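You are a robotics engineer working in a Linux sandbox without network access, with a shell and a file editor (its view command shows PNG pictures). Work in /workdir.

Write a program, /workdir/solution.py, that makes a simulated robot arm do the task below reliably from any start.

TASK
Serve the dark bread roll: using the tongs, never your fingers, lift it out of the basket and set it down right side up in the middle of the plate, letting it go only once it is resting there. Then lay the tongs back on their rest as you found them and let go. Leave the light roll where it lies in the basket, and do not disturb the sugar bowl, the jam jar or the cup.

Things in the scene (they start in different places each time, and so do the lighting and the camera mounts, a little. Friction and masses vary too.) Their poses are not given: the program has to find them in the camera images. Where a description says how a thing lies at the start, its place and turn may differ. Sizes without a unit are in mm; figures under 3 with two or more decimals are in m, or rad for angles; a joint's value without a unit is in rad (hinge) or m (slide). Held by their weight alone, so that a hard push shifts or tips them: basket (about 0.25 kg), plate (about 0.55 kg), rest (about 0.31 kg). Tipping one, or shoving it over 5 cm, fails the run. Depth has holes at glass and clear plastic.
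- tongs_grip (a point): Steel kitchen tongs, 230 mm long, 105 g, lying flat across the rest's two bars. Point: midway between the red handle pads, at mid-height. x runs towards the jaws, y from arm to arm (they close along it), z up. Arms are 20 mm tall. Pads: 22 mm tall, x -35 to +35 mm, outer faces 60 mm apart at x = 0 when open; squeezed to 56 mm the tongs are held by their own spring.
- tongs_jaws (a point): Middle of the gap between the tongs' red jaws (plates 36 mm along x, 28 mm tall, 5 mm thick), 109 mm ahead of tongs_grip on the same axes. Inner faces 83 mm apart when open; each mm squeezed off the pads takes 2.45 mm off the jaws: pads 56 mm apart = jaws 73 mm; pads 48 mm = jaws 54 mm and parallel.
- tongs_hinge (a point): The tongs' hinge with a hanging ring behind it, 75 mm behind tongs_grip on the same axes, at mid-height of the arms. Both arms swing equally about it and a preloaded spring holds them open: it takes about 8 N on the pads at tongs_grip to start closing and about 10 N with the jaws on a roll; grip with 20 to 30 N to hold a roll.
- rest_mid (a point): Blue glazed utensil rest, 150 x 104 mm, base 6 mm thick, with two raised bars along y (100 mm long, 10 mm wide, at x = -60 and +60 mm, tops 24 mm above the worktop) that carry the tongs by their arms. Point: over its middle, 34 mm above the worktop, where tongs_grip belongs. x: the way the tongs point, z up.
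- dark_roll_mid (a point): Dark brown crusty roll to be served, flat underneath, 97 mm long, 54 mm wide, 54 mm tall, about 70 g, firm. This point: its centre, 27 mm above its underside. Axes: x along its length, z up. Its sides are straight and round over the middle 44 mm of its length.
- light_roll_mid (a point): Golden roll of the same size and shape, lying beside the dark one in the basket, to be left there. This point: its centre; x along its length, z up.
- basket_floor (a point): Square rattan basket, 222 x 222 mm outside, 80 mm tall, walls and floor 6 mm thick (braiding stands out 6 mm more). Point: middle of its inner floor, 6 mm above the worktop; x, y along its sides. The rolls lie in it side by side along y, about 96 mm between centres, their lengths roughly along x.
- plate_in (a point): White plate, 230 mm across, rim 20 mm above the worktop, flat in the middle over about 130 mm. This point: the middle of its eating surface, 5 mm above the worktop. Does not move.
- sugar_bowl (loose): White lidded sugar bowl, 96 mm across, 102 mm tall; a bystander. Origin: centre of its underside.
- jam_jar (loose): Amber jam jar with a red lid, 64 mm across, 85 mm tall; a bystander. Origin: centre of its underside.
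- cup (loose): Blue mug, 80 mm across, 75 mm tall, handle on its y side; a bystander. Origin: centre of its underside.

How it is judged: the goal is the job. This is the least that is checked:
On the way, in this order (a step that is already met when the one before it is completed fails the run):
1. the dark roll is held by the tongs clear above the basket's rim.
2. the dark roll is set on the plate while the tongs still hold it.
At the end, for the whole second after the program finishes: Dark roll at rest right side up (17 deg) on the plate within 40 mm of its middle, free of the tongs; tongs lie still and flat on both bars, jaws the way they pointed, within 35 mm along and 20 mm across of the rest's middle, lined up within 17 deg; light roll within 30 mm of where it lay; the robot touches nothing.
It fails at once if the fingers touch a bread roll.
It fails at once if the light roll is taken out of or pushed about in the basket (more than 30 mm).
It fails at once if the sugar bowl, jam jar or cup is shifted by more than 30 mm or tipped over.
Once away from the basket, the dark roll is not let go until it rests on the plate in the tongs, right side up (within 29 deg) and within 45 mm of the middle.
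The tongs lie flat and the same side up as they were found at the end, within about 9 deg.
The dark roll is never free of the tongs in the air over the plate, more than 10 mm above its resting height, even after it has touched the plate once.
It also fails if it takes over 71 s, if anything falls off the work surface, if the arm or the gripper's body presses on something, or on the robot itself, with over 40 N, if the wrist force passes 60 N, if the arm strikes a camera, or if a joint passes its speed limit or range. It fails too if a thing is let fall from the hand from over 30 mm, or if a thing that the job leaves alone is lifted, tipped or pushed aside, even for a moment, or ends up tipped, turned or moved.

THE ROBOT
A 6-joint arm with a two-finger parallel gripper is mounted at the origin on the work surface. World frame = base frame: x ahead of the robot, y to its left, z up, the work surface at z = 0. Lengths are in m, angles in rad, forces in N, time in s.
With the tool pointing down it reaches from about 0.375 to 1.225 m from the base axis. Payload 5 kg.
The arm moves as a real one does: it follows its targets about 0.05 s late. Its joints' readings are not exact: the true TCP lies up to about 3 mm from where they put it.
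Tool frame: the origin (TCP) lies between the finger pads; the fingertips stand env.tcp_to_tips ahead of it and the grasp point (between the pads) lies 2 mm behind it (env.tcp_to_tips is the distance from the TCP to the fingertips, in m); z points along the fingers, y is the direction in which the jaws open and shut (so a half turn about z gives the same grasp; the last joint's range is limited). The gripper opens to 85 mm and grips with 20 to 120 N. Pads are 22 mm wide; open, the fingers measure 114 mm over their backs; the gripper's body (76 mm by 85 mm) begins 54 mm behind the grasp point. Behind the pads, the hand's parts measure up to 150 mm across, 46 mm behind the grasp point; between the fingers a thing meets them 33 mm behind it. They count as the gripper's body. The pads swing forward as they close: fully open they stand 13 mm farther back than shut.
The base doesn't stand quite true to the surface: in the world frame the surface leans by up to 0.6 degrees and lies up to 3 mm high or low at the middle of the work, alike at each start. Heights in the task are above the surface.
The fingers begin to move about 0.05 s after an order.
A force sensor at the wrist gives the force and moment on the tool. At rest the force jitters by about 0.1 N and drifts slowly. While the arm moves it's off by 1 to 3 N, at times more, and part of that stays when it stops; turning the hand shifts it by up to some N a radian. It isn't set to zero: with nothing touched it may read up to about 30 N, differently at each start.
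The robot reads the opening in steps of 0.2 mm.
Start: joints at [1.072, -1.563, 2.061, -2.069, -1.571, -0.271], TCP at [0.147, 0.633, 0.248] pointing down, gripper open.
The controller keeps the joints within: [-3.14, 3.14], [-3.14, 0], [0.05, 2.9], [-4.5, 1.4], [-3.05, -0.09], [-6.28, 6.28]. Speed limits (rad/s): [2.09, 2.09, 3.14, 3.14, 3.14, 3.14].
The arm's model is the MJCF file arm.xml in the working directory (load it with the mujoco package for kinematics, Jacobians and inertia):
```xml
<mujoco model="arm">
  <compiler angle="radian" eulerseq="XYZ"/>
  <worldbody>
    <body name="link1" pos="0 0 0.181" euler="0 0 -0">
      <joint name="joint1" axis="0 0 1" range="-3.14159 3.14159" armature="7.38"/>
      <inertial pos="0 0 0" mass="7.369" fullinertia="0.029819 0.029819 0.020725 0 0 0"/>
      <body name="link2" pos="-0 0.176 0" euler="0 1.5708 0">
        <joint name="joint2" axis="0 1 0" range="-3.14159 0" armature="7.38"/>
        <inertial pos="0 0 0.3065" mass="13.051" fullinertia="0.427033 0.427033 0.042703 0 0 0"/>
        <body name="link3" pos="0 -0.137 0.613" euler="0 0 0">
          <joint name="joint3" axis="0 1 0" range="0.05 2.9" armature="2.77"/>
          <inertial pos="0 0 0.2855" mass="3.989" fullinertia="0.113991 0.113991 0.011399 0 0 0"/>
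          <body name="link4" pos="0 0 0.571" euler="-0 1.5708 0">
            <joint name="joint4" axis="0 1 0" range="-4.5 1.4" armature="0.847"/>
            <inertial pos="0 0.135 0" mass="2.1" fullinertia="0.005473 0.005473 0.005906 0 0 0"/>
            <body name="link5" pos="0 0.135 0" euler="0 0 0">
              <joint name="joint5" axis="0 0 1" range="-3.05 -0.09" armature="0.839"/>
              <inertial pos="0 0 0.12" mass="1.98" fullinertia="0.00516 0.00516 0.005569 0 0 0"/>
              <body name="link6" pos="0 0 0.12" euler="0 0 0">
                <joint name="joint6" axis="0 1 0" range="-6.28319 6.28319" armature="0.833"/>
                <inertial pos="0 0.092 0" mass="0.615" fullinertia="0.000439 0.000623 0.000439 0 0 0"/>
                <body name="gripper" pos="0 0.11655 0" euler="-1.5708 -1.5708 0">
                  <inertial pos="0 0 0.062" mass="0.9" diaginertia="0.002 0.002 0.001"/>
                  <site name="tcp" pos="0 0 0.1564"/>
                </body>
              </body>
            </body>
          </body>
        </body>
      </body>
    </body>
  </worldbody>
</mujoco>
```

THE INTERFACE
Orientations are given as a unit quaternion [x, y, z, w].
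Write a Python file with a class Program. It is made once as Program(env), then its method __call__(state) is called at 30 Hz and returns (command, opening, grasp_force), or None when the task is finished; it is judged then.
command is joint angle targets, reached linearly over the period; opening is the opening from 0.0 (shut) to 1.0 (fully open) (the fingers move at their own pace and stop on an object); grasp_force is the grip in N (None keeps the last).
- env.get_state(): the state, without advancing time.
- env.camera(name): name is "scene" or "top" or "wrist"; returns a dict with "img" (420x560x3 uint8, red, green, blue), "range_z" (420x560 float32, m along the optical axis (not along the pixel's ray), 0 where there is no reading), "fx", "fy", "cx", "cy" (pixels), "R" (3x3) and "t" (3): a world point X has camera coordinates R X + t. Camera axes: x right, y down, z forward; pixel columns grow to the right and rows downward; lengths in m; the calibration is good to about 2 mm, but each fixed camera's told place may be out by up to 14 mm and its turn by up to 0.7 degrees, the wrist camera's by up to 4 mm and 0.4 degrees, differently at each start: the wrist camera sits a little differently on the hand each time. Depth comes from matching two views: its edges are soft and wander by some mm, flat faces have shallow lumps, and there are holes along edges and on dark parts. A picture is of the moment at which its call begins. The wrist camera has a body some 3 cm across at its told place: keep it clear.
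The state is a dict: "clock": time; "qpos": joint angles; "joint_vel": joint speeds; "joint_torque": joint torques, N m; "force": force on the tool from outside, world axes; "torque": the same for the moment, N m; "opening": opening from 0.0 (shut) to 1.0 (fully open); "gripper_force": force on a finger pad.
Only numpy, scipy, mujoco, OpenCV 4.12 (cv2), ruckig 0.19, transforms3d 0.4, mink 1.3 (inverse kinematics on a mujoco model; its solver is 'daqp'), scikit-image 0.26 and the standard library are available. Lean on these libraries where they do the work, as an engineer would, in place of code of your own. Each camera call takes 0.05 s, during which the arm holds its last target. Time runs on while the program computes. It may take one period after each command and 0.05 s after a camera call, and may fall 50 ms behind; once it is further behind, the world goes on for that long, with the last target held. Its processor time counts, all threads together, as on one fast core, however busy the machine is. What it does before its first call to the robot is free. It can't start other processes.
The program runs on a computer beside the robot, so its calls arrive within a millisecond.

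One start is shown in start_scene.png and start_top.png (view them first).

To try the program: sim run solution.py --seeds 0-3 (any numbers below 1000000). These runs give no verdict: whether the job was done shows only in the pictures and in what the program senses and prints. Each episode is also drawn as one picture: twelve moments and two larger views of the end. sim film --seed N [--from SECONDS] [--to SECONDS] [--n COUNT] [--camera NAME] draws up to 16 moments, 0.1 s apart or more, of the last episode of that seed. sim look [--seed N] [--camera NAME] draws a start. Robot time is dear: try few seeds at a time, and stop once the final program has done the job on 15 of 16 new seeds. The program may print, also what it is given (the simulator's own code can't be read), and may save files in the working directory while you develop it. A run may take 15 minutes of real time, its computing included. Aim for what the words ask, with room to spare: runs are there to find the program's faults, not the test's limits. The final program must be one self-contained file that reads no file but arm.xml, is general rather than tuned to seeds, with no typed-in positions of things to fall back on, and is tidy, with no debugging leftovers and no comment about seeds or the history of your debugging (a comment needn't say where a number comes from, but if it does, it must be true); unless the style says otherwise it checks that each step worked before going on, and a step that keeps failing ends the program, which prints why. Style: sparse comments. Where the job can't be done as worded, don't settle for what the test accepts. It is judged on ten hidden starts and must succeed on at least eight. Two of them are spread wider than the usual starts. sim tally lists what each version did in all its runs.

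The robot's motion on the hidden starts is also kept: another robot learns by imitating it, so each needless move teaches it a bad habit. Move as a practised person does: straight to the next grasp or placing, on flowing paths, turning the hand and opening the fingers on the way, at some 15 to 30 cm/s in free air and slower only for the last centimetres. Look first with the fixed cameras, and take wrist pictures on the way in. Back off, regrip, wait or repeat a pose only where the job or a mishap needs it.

View /workdir/start_scene.png

View /workdir/start_top.png

```bash
cd /workdir; ls -la; sim --help; sim run --help; sim look --help; sim film --help; nproc; python -V
```

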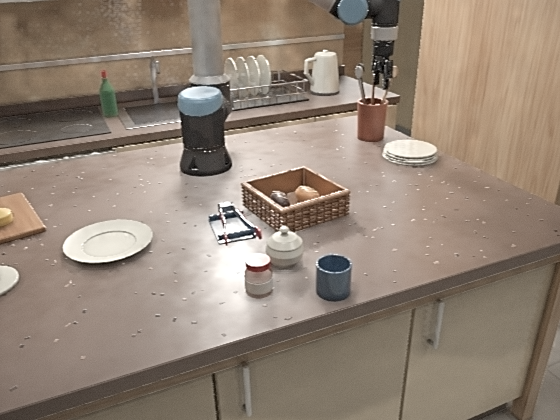

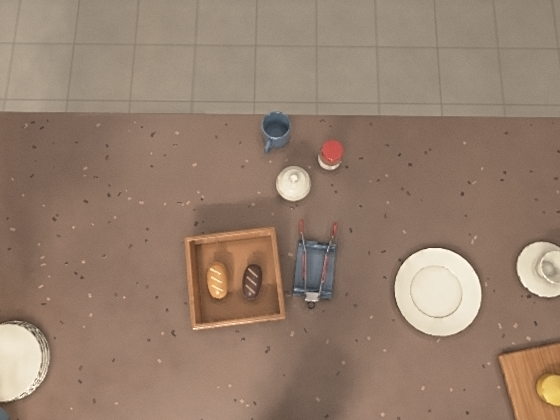

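```text
total 636
drwxr-xr-x  3 agent agent   4096 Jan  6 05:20 .
drwxr-xr-x 23 root  root    4096 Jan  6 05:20 ..
-rw-r--r--  1 agent agent   1916 Jan  1  1970 arm.xml
drwxr-xr-x  2 agent agent   4096 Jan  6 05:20 pics
-rw-r--r--  1 agent agent 339492 Jan  1  1970 start_scene.png
-rw-r--r--  1 agent agent 291887 Jan  1  1970 start_top.png
usage: sim [-h] {run,look,film,tally} ...

positional arguments:
  {run,look,film,tally}

options:
  -h, --help            show this help message and exit
usage: sim run [-h] [--seeds SEEDS] [--film] program

positional arguments:
  program

options:
  -h, --help     show this help message and exit
  --seeds SEEDS
  --film
usage: sim look [-h] [--seed SEED] [--camera CAMERA]

options:
  -h, --help       show this help message and exit
  --seed SEED
  --camera CAMERA
usage: sim film [-h] [--seed SEED] [--from START] [--to STOP] [--n N]
                [--camera CAMERA]

options:
  -h, --help       show this help message and exit
  --seed SEED
  --from START
  --to STOP
  --n N
  --camera CAMERA
4
Python 3.13.15
```

```bash
cd /workdir; mkdir -p dev data; cat > dev/cap.py <<'E'
import numpy as np, pickle, time, os
class Program:
    def __init__(s, env):
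        s.env=env
    def __call__(s, st):
        d={n:s.env.camera(n) for n in ("scene","top","wrist")}
        d['state']=st; d['tips']=s.env.tcp_to_tips
        k=len([f for f in os.listdir('data') if f.startswith('cap')])
        pickle.dump(d,open(f'data/cap{k}_{os.getpid()}.pkl','wb'))
        print(k,os.getpid(),st,s.env.tcp_to_tips,[a for a in dir(s.env) if a[0]!='_'])
        for n in ("scene","top","wrist"): print(n,{a:b for a,b in d[n].items() if a not in('img','range_z')}, -d[n]['R'].T@d[n]['t'])
        return None
E
time sim run dev/cap.py --seeds 0-7; ls data pics
```

```text
seed 0: ran (1.45 s)
  peaks (forces smoothed over 0.04 s; joint_speed as a share of its limit): {'wrist_N': 0.03, 'joint_speed': 0.0}
  printed:
    0 922 {'clock': 0.0, 'qpos': array([ 1.07198495, -1.56330829,  2.06122885, -2.06879437, -1.57080005,
           -0.27103926]), 'joint_vel': array([ 1.40411486e-04, -3.18879381e-04, -1.00777414e-03, -2.22606851e-05,
           -1.89558582e-03,  1.36911978e-04]), 'joint_torque': array([-3.15346844e-01, -4.19340104e+01, -4.15061127e+01, -4.14486557e+00,
           -2.45535201e-02,  1.05069334e-02]), 'force': array([  3.41018607,   6.50216056, -10.88778761]), 'torque': array([ 0.17099618, -0.20836872, -0.07004604]), 'gripper_force': 0.0, 'opening': 1.0010655737704917} 0.017 ['PlanningError', 'camera', 'get_state', 'tcp_to_tips']
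    scene {'fx': 521.3591754215537, 'fy': 521.3591754215537, 'cx': 277.94136408343354, 'cy': 221.47310416594615, 'R': array([[ 0.42114397,  0.90696047,  0.007776  ],
           [ 0.42770272, -0.1910274 , -0.88350377],
           [-0.79981756,  0.3754081 , -0.4683595 ]]), 't': array([-0.29247233, -0.20287132,  1.8945154 ])} [ 1.72520827 -0.48470957  0.71035097]
    top {'fx': 432.60342757744206, 'fy': 432.60342757744206, 'cx': 281.72256810300553, 'cy': 213.76852338699345, 'R': array([[-3.05156551e-02, -9.99515143e-01, -6.18650034e-03],
           [-9.78165554e-01,  3.11356715e-02, -2.05481677e-01],
           [ 2.05574669e-01, -2.18986465e-04, -9.78641409e-01]]), 't': array([0.0383175 , 0.62630588, 1.07588555])} [0.39262531 0.01903407 1.18183758]
    wrist {'fx': 306.2009225564099, 'fy': 306.2009225564099, 'cx': 283.2183870650533, 'cy': 207.18581590833398, 'R': array([[ 0.97420128, -0.22567727,  0.00127529],
           [-0.21628446, -0.93201106,  0.29082026],
           [-0.06444294, -0.2835933 , -0.95677685]]), 't': array([-0.02417103,  0.58387338,  0.56735778])} [0.18639239 0.69962045 0.37306341]
seed 1: ran (1.45 s)
  peaks (forces smoothed over 0.04 s; joint_speed as a share of its limit): {'wrist_N': 0.03, 'joint_speed': 0.0}
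  printed:
    3 924 {'clock': 0.0, 'qpos': array([ 1.07200327, -1.5632915 ,  2.0612033 , -2.06881261, -1.57079488,
           -0.27099079]), 'joint_vel': array([-4.12064849e-04,  7.05779039e-05, -8.89940458e-04,  2.76994667e-04,
           -3.58216632e-04,  8.34010238e-04]), 'joint_torque': array([-3.09584554e-01, -4.19688549e+01, -4.14929611e+01, -4.14091938e+00,
            4.80983092e-03,  2.46229697e-02]), 'force': array([ 0.95385311, -6.23592945, -2.80856778]), 'torque': array([-0.06465131,  0.02355412, -0.06228696]), 'gripper_force': 0.0, 'opening': 1.0010655737704917} 0.017 ['PlanningError', 'camera', 'get_state', 'tcp_to_tips']
    scene {'fx': 521.3591754215537, 'fy': 521.3591754215537, 'cx': 277.94136408343354, 'cy': 221.47310416594615, 'R': array([[ 0.43373292,  0.90095534,  0.01245922],
           [ 0.41175224, -0.18588622, -0.89213587],
           [-0.80145857,  0.39207881, -0.45159535]]), 't': array([-0.30538554, -0.21385628,  1.88484804])} [ 1.73113919 -0.50362318  0.66420462]
    top {'fx': 432.60342757744206, 'fy': 432.60342757744206, 'cx': 281.72256810300553, 'cy': 213.76852338699345, 'R': array([[-0.03911097, -0.99906898, -0.0182073 ],
           [-0.97607026,  0.04209862, -0.21334142],
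           [ 0.2139093 ,  0.00942762, -0.97680803]]), 't': array([0.06862221, 0.61053939, 1.09057482])} [0.36532912 0.03257394 1.19678501]
    wrist {'fx': 306.2009225564099, 'fy': 306.2009225564099, 'cx': 283.2183870650533, 'cy': 207.18581590833398, 'R': array([[ 0.97420128, -0.22567727,  0.00127529],
           [-0.21628446, -0.93201106,  0.29082026],
           [-0.06444294, -0.2835933 , -0.95677685]]), 't': array([-0.02416737,  0.58387331,  0.56735956])} [0.18638892 0.69962173 0.37306513]
seed 2: ran (1.45 s)
  peaks (forces smoothed over 0.04 s; joint_speed as a share of its limit): {'wrist_N': 0.03, 'joint_speed': 0.0}
  printed:
    1 926 {'clock': 0.0, 'qpos': array([ 1.07202793, -1.56329087,  2.06121508, -2.06879608, -1.57081481,
           -0.27097609]), 'joint_vel': array([-0.00051169, -0.00042823,  0.00030034,  0.0005985 , -0.00074533,
           -0.00045054]), 'joint_torque': array([-3.15251386e-01, -4.19922778e+01, -4.15071511e+01, -4.14539529e+00,
           -2.21423951e-02, -1.92628894e-02]), 'force': array([-0.25543764, -2.34566752, -9.35351297]), 'torque': array([ 0.06477633,  0.13468353, -0.03439668]), 'gripper_force': 0.0, 'opening': 1.0010655737704917} 0.017 ['PlanningError', 'camera', 'get_state', 'tcp_to_tips']
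    scene {'fx': 521.3591754215537, 'fy': 521.3591754215537, 'cx': 277.94136408343354, 'cy': 221.47310416594615, 'R': array([[ 0.41455295,  0.90990021, -0.01508199],
           [ 0.42047311, -0.20621405, -0.88355992],
           [-0.80706147,  0.35994079, -0.46807521]]), 't': array([-0.28219052, -0.22172571,  1.89772983])} [ 1.74179725 -0.47202813  0.68811634]
    top {'fx': 432.60342757744206, 'fy': 432.60342757744206, 'cx': 281.72256810300553, 'cy': 213.76852338699345, 'R': array([[-0.10133119, -0.99484945, -0.00256232],
           [-0.97185061,  0.09953861, -0.21353793],
           [ 0.21269314, -0.01914786, -0.97693141]]), 't': array([0.08741888, 0.62710492, 1.10224158])} [0.38387133 0.04565304 1.2109491 ]
    wrist {'fx': 306.2009225564099, 'fy': 306.2009225564099, 'cx': 283.2183870650533, 'cy': 207.18581590833398, 'R': array([[ 0.97420128, -0.22567727,  0.00127529],
           [-0.21628446, -0.93201106,  0.29082026],
           [-0.06444294, -0.2835933 , -0.95677685]]), 't': array([-0.02416574,  0.58386855,  0.56736169])} [0.18638644 0.69961825 0.37306854]
seed 3: ran (1.45 s)
  peaks (forces smoothed over 0.04 s; joint_speed as a share of its limit): {'wrist_N': 0.03, 'joint_speed': 0.0}
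  printed:
    2 928 {'clock': 0.0, 'qpos': array([ 1.07201016, -1.56329417,  2.06119678, -2.06879816, -1.57077022,
           -0.27100045]), 'joint_vel': array([-0.00064326,  0.00032892, -0.00012028,  0.00075753, -0.00138725,
           -0.00026293]), 'joint_torque': array([-3.37491483e-01, -4.20316306e+01, -4.15131375e+01, -4.11558383e+00,
           -9.60323032e-03, -3.93260419e-03]), 'force': array([3.08037492, 0.01832986, 0.34766274]), 'torque': array([-0.00337253, -0.03959599, -0.01826277]), 'gripper_force': 0.0, 'opening': 1.0010655737704917} 0.017 ['PlanningError', 'camera', 'get_state', 'tcp_to_tips']
    scene {'fx': 521.3591754215537, 'fy': 521.3591754215537, 'cx': 277.94136408343354, 'cy': 221.47310416594615, 'R': array([[ 0.41474417,  0.90991015, -0.00712736],
           [ 0.42880676, -0.20235002, -0.88044263],
           [-0.80256591,  0.36210218, -0.47409911]]), 't': array([-0.27633124, -0.23853292,  1.90233054])} [ 1.74363694 -0.48566858  0.68990915]
    top {'fx': 432.60342757744206, 'fy': 432.60342757744206, 'cx': 281.72256810300553, 'cy': 213.76852338699345, 'R': array([[ 0.0233011 , -0.99971553, -0.00508997],
           [-0.98343928, -0.02200581, -0.17989699],
           [ 0.17973381,  0.00919748, -0.98367229]]), 't': array([0.02628009, 0.60773336, 1.11883395])} [0.39596422 0.02935583 1.21002912]
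    wrist {'fx': 306.2009225564099, 'fy': 306.2009225564099, 'cx': 283.2183870650533, 'cy': 207.18581590833398, 'R': array([[ 0.97420128, -0.22567727,  0.00127529],
           [-0.21628446, -0.93201106,  0.29082026],
           [-0.06444294, -0.2835933 , -0.95677685]]), 't': array([-0.02416969,  0.58387284,  0.56735857])} [0.18639102 0.69962048 0.37306432]
seed 4: ran (1.45 s)
  peaks (forces smoothed over 0.04 s; joint_speed as a share of its limit): {'wrist_N': 0.03, 'joint_speed': 0.0}
  printed:
    6 1431 {'clock': 0.0, 'qpos': array([ 1.07200759, -1.56329073,  2.06120991, -2.06878347, -1.57079106,
           -0.2710017 ]), 'joint_vel': array([-3.46415204e-04,  1.18928368e-04, -4.34952362e-04, -4.63700545e-05,
           -1.59817081e-03,  3.26954592e-04]), 'joint_torque': array([-3.19885491e-01, -4.20128950e+01, -4.15132565e+01, -4.13485774e+00,
           -4.59063009e-02, -1.46629278e-02]), 'force': array([-7.70119335, -0.67205385, -2.31343437]), 'torque': array([ 0.00526164,  0.24271328, -0.07531493]), 'gripper_force': 0.0, 'opening': 1.0010655737704917} 0.017 ['PlanningError', 'camera', 'get_state', 'tcp_to_tips']
    scene {'fx': 521.3591754215537, 'fy': 521.3591754215537, 'cx': 277.94136408343354, 'cy': 221.47310416594615, 'R': array([[ 0.41282368,  0.9107403 , -0.01134548],
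           [ 0.40722579, -0.19570224, -0.89211422],
           [-0.81470471,  0.36366571, -0.45166746]]), 't': array([-0.28887246, -0.17799336,  1.90088807])} [ 1.74039934 -0.46303371  0.69650148]
    top {'fx': 432.60342757744206, 'fy': 432.60342757744206, 'cx': 281.72256810300553, 'cy': 213.76852338699345, 'R': array([[ 0.07924261, -0.99685407, -0.00160091],
           [-0.97360871, -0.07704977, -0.21482415],
           [ 0.21402498,  0.01858188, -0.97665143]]), 't': array([-0.00899514,  0.61678316,  1.08956207])} [0.36802476 0.01831004 1.19660787]
    wrist {'fx': 306.2009225564099, 'fy': 306.2009225564099, 'cx': 283.2183870650533, 'cy': 207.18581590833398, 'R': array([[ 0.97420128, -0.22567727,  0.00127529],
           [-0.21628446, -0.93201106,  0.29082026],
           [-0.06444294, -0.2835933 , -0.95677685]]), 't': array([-0.02416623,  0.58387441,  0.5673598 ])} [0.18638807 0.69962307 0.37306504]
seed 5: ran (1.45 s)
  peaks (forces smoothed over 0.04 s; joint_speed as a share of its limit): {'wrist_N': 0.03, 'joint_speed': 0.0}
  printed:
    4 1434 {'clock': 0.0, 'qpos': array([ 1.07201154, -1.56331016,  2.06120514, -2.0688261 , -1.57078757,
           -0.27102472]), 'joint_vel': array([-4.20065219e-05,  7.72911906e-04, -5.97206819e-04, -4.02823981e-04,
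           -9.83197470e-04,  1.24350490e-04]), 'joint_torque': array([-3.17257112e-01, -4.20615964e+01, -4.15398717e+01, -4.12261036e+00,
           -5.30381592e-02,  1.22490542e-02]), 'force': array([ 1.46618465, -7.63993729, -1.5016959 ]), 'torque': array([-0.45610569, -0.14981687,  0.30854483]), 'gripper_force': 0.0, 'opening': 1.0010655737704917} 0.017 ['PlanningError', 'camera', 'get_state', 'tcp_to_tips']
    scene {'fx': 521.3591754215537, 'fy': 521.3591754215537, 'cx': 277.94136408343354, 'cy': 221.47310416594615, 'R': array([[ 0.41377916,  0.91025748,  0.01476886],
           [ 0.42596284, -0.17924314, -0.88680751],
           [-0.80457595,  0.37323345, -0.46190294]]), 't': array([-0.28057544, -0.2129159 ,  1.89968908])} [ 1.73523469 -0.49179533  0.69280033]
    top {'fx': 432.60342757744206, 'fy': 432.60342757744206, 'cx': 281.72256810300553, 'cy': 213.76852338699345, 'R': array([[-0.10911537, -0.99401277, -0.00569702],
           [-0.97296656,  0.10797512, -0.20415054],
           [ 0.20354337, -0.01673295, -0.97892293]]), 't': array([0.08974627, 0.60684399, 1.08510685])} [0.37936529 0.04184192 1.18663478]
    wrist {'fx': 306.2009225564099, 'fy': 306.2009225564099, 'cx': 283.2183870650533, 'cy': 207.18581590833398, 'R': array([[ 0.97420128, -0.22567727,  0.00127529],
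           [-0.21628446, -0.93201106,  0.29082026],
           [-0.06444294, -0.2835933 , -0.95677685]]), 't': array([-0.02416822,  0.58386869,  0.56736045])} [0.18638881 0.69961747 0.37306732]
seed 6: ran (1.45 s)
  peaks (forces smoothed over 0.04 s; joint_speed as a share of its limit): {'wrist_N': 0.03, 'joint_speed': 0.0}
  printed:
    5 1437 {'clock': 0.0, 'qpos': array([ 1.0719833 , -1.56331317,  2.06120448, -2.06880602, -1.5708209 ,
           -0.27097925]), 'joint_vel': array([-0.00069099,  0.00061855, -0.00014885, -0.00010945, -0.00148538,
            0.00038656]), 'joint_torque': array([-3.28148309e-01, -4.20156996e+01, -4.15089092e+01, -4.10995619e+00,
            3.28823801e-03,  1.17600630e-02]), 'force': array([-3.37255778,  8.66932399,  0.96073626]), 'torque': array([0.22978924, 0.07155794, 0.10516298]), 'gripper_force': 0.0, 'opening': 1.0010655737704917} 0.017 ['PlanningError', 'camera', 'get_state', 'tcp_to_tips']
    scene {'fx': 521.3591754215537, 'fy': 521.3591754215537, 'cx': 277.94136408343354, 'cy': 221.47310416594615, 'R': array([[ 0.42198721,  0.90658055,  0.00620459],
           [ 0.42866396, -0.19349097, -0.88250125],
           [-0.79885794,  0.37506392, -0.47026913]]), 't': array([-0.29529098, -0.2153469 ,  1.89241766])} [ 1.72869334 -0.48374021  0.70173385]
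    top {'fx': 432.60342757744206, 'fy': 432.60342757744206, 'cx': 281.72256810300553, 'cy': 213.76852338699345, 'R': array([[ 0.01572294, -0.99986714,  0.00430029],
           [-0.98100085, -0.01625771, -0.193321  ],
           [ 0.19336523, -0.00117901, -0.98112614]]), 't': array([0.00633647, 0.62660742, 1.09405499])} [0.40305059 0.01781274 1.19451507]
    wrist {'fx': 306.2009225564099, 'fy': 306.2009225564099, 'cx': 283.2183870650533, 'cy': 207.18581590833398, 'R': array([[ 0.97420128, -0.22567727,  0.00127529],
           [-0.21628446, -0.93201106,  0.29082026],
           [-0.06444294, -0.2835933 , -0.95677685]]), 't': array([-0.02416805,  0.58387368,  0.56735912])} [0.18638964 0.69962179 0.3730646 ]
seed 7: ran (1.45 s)
  peaks (forces smoothed over 0.04 s; joint_speed as a share of its limit): {'wrist_N': 0.03, 'joint_speed': 0.0}
  printed:
    7 1440 {'clock': 0.0, 'qpos': array([ 1.07199002, -1.5632901 ,  2.06120058, -2.06883314, -1.57079091,
           -0.27101879]), 'joint_vel': array([-5.77682505e-04, -4.00776168e-05, -1.65495832e-04,  3.82195077e-04,
           -5.66964922e-04, -3.24898248e-04]), 'joint_torque': array([-3.20575469e-01, -4.19857405e+01, -4.15304469e+01, -4.08461487e+00,
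           -4.25031197e-02, -3.70757316e-02]), 'force': array([ 1.82525235, -6.08548747,  0.66764357]), 'torque': array([-0.12457872, -0.04037192,  0.0090909 ]), 'gripper_force': 0.0, 'opening': 1.0010655737704917} 0.017 ['PlanningError', 'camera', 'get_state', 'tcp_to_tips']
    scene {'fx': 521.3591754215537, 'fy': 521.3591754215537, 'cx': 277.94136408343354, 'cy': 221.47310416594615, 'R': array([[ 0.44195465,  0.89670446, -0.02443762],
           [ 0.39632829, -0.219631  , -0.89145169],
           [-0.80473596,  0.3842959 , -0.45245629]]), 't': array([-0.2985717, -0.1952682,  1.8734863])} [ 1.71700726 -0.49512948  0.66630211]
    top {'fx': 432.60342757744206, 'fy': 432.60342757744206, 'cx': 281.72256810300553, 'cy': 213.76852338699345, 'R': array([[ 0.10877835, -0.99405949,  0.00360589],
           [-0.96822542, -0.10677168, -0.22614009],
           [ 0.22518171,  0.02110783, -0.97408812]]), 't': array([-0.02457174,  0.61809472,  1.07074153])} [0.36001649 0.01896822 1.1828612 ]
    wrist {'fx': 306.2009225564099, 'fy': 306.2009225564099, 'cx': 283.2183870650533, 'cy': 207.18581590833398, 'R': array([[ 0.97420128, -0.22567727,  0.00127529],
           [-0.21628446, -0.93201106,  0.29082026],
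           [-0.06444294, -0.2835933 , -0.95677685]]), 't': array([-0.02416362,  0.58387632,  0.56736054])} [0.18638598 0.69962566 0.37306518]
8 run
data:
cap0_922.pkl
cap1_926.pkl
cap2_928.pkl
cap3_924.pkl
cap4_1434.pkl
cap5_1437.pkl
cap6_1431.pkl
cap7_1440.pkl

pics:

real	0m8.618s
user	0m0.022s
sys	0m0.005s
```

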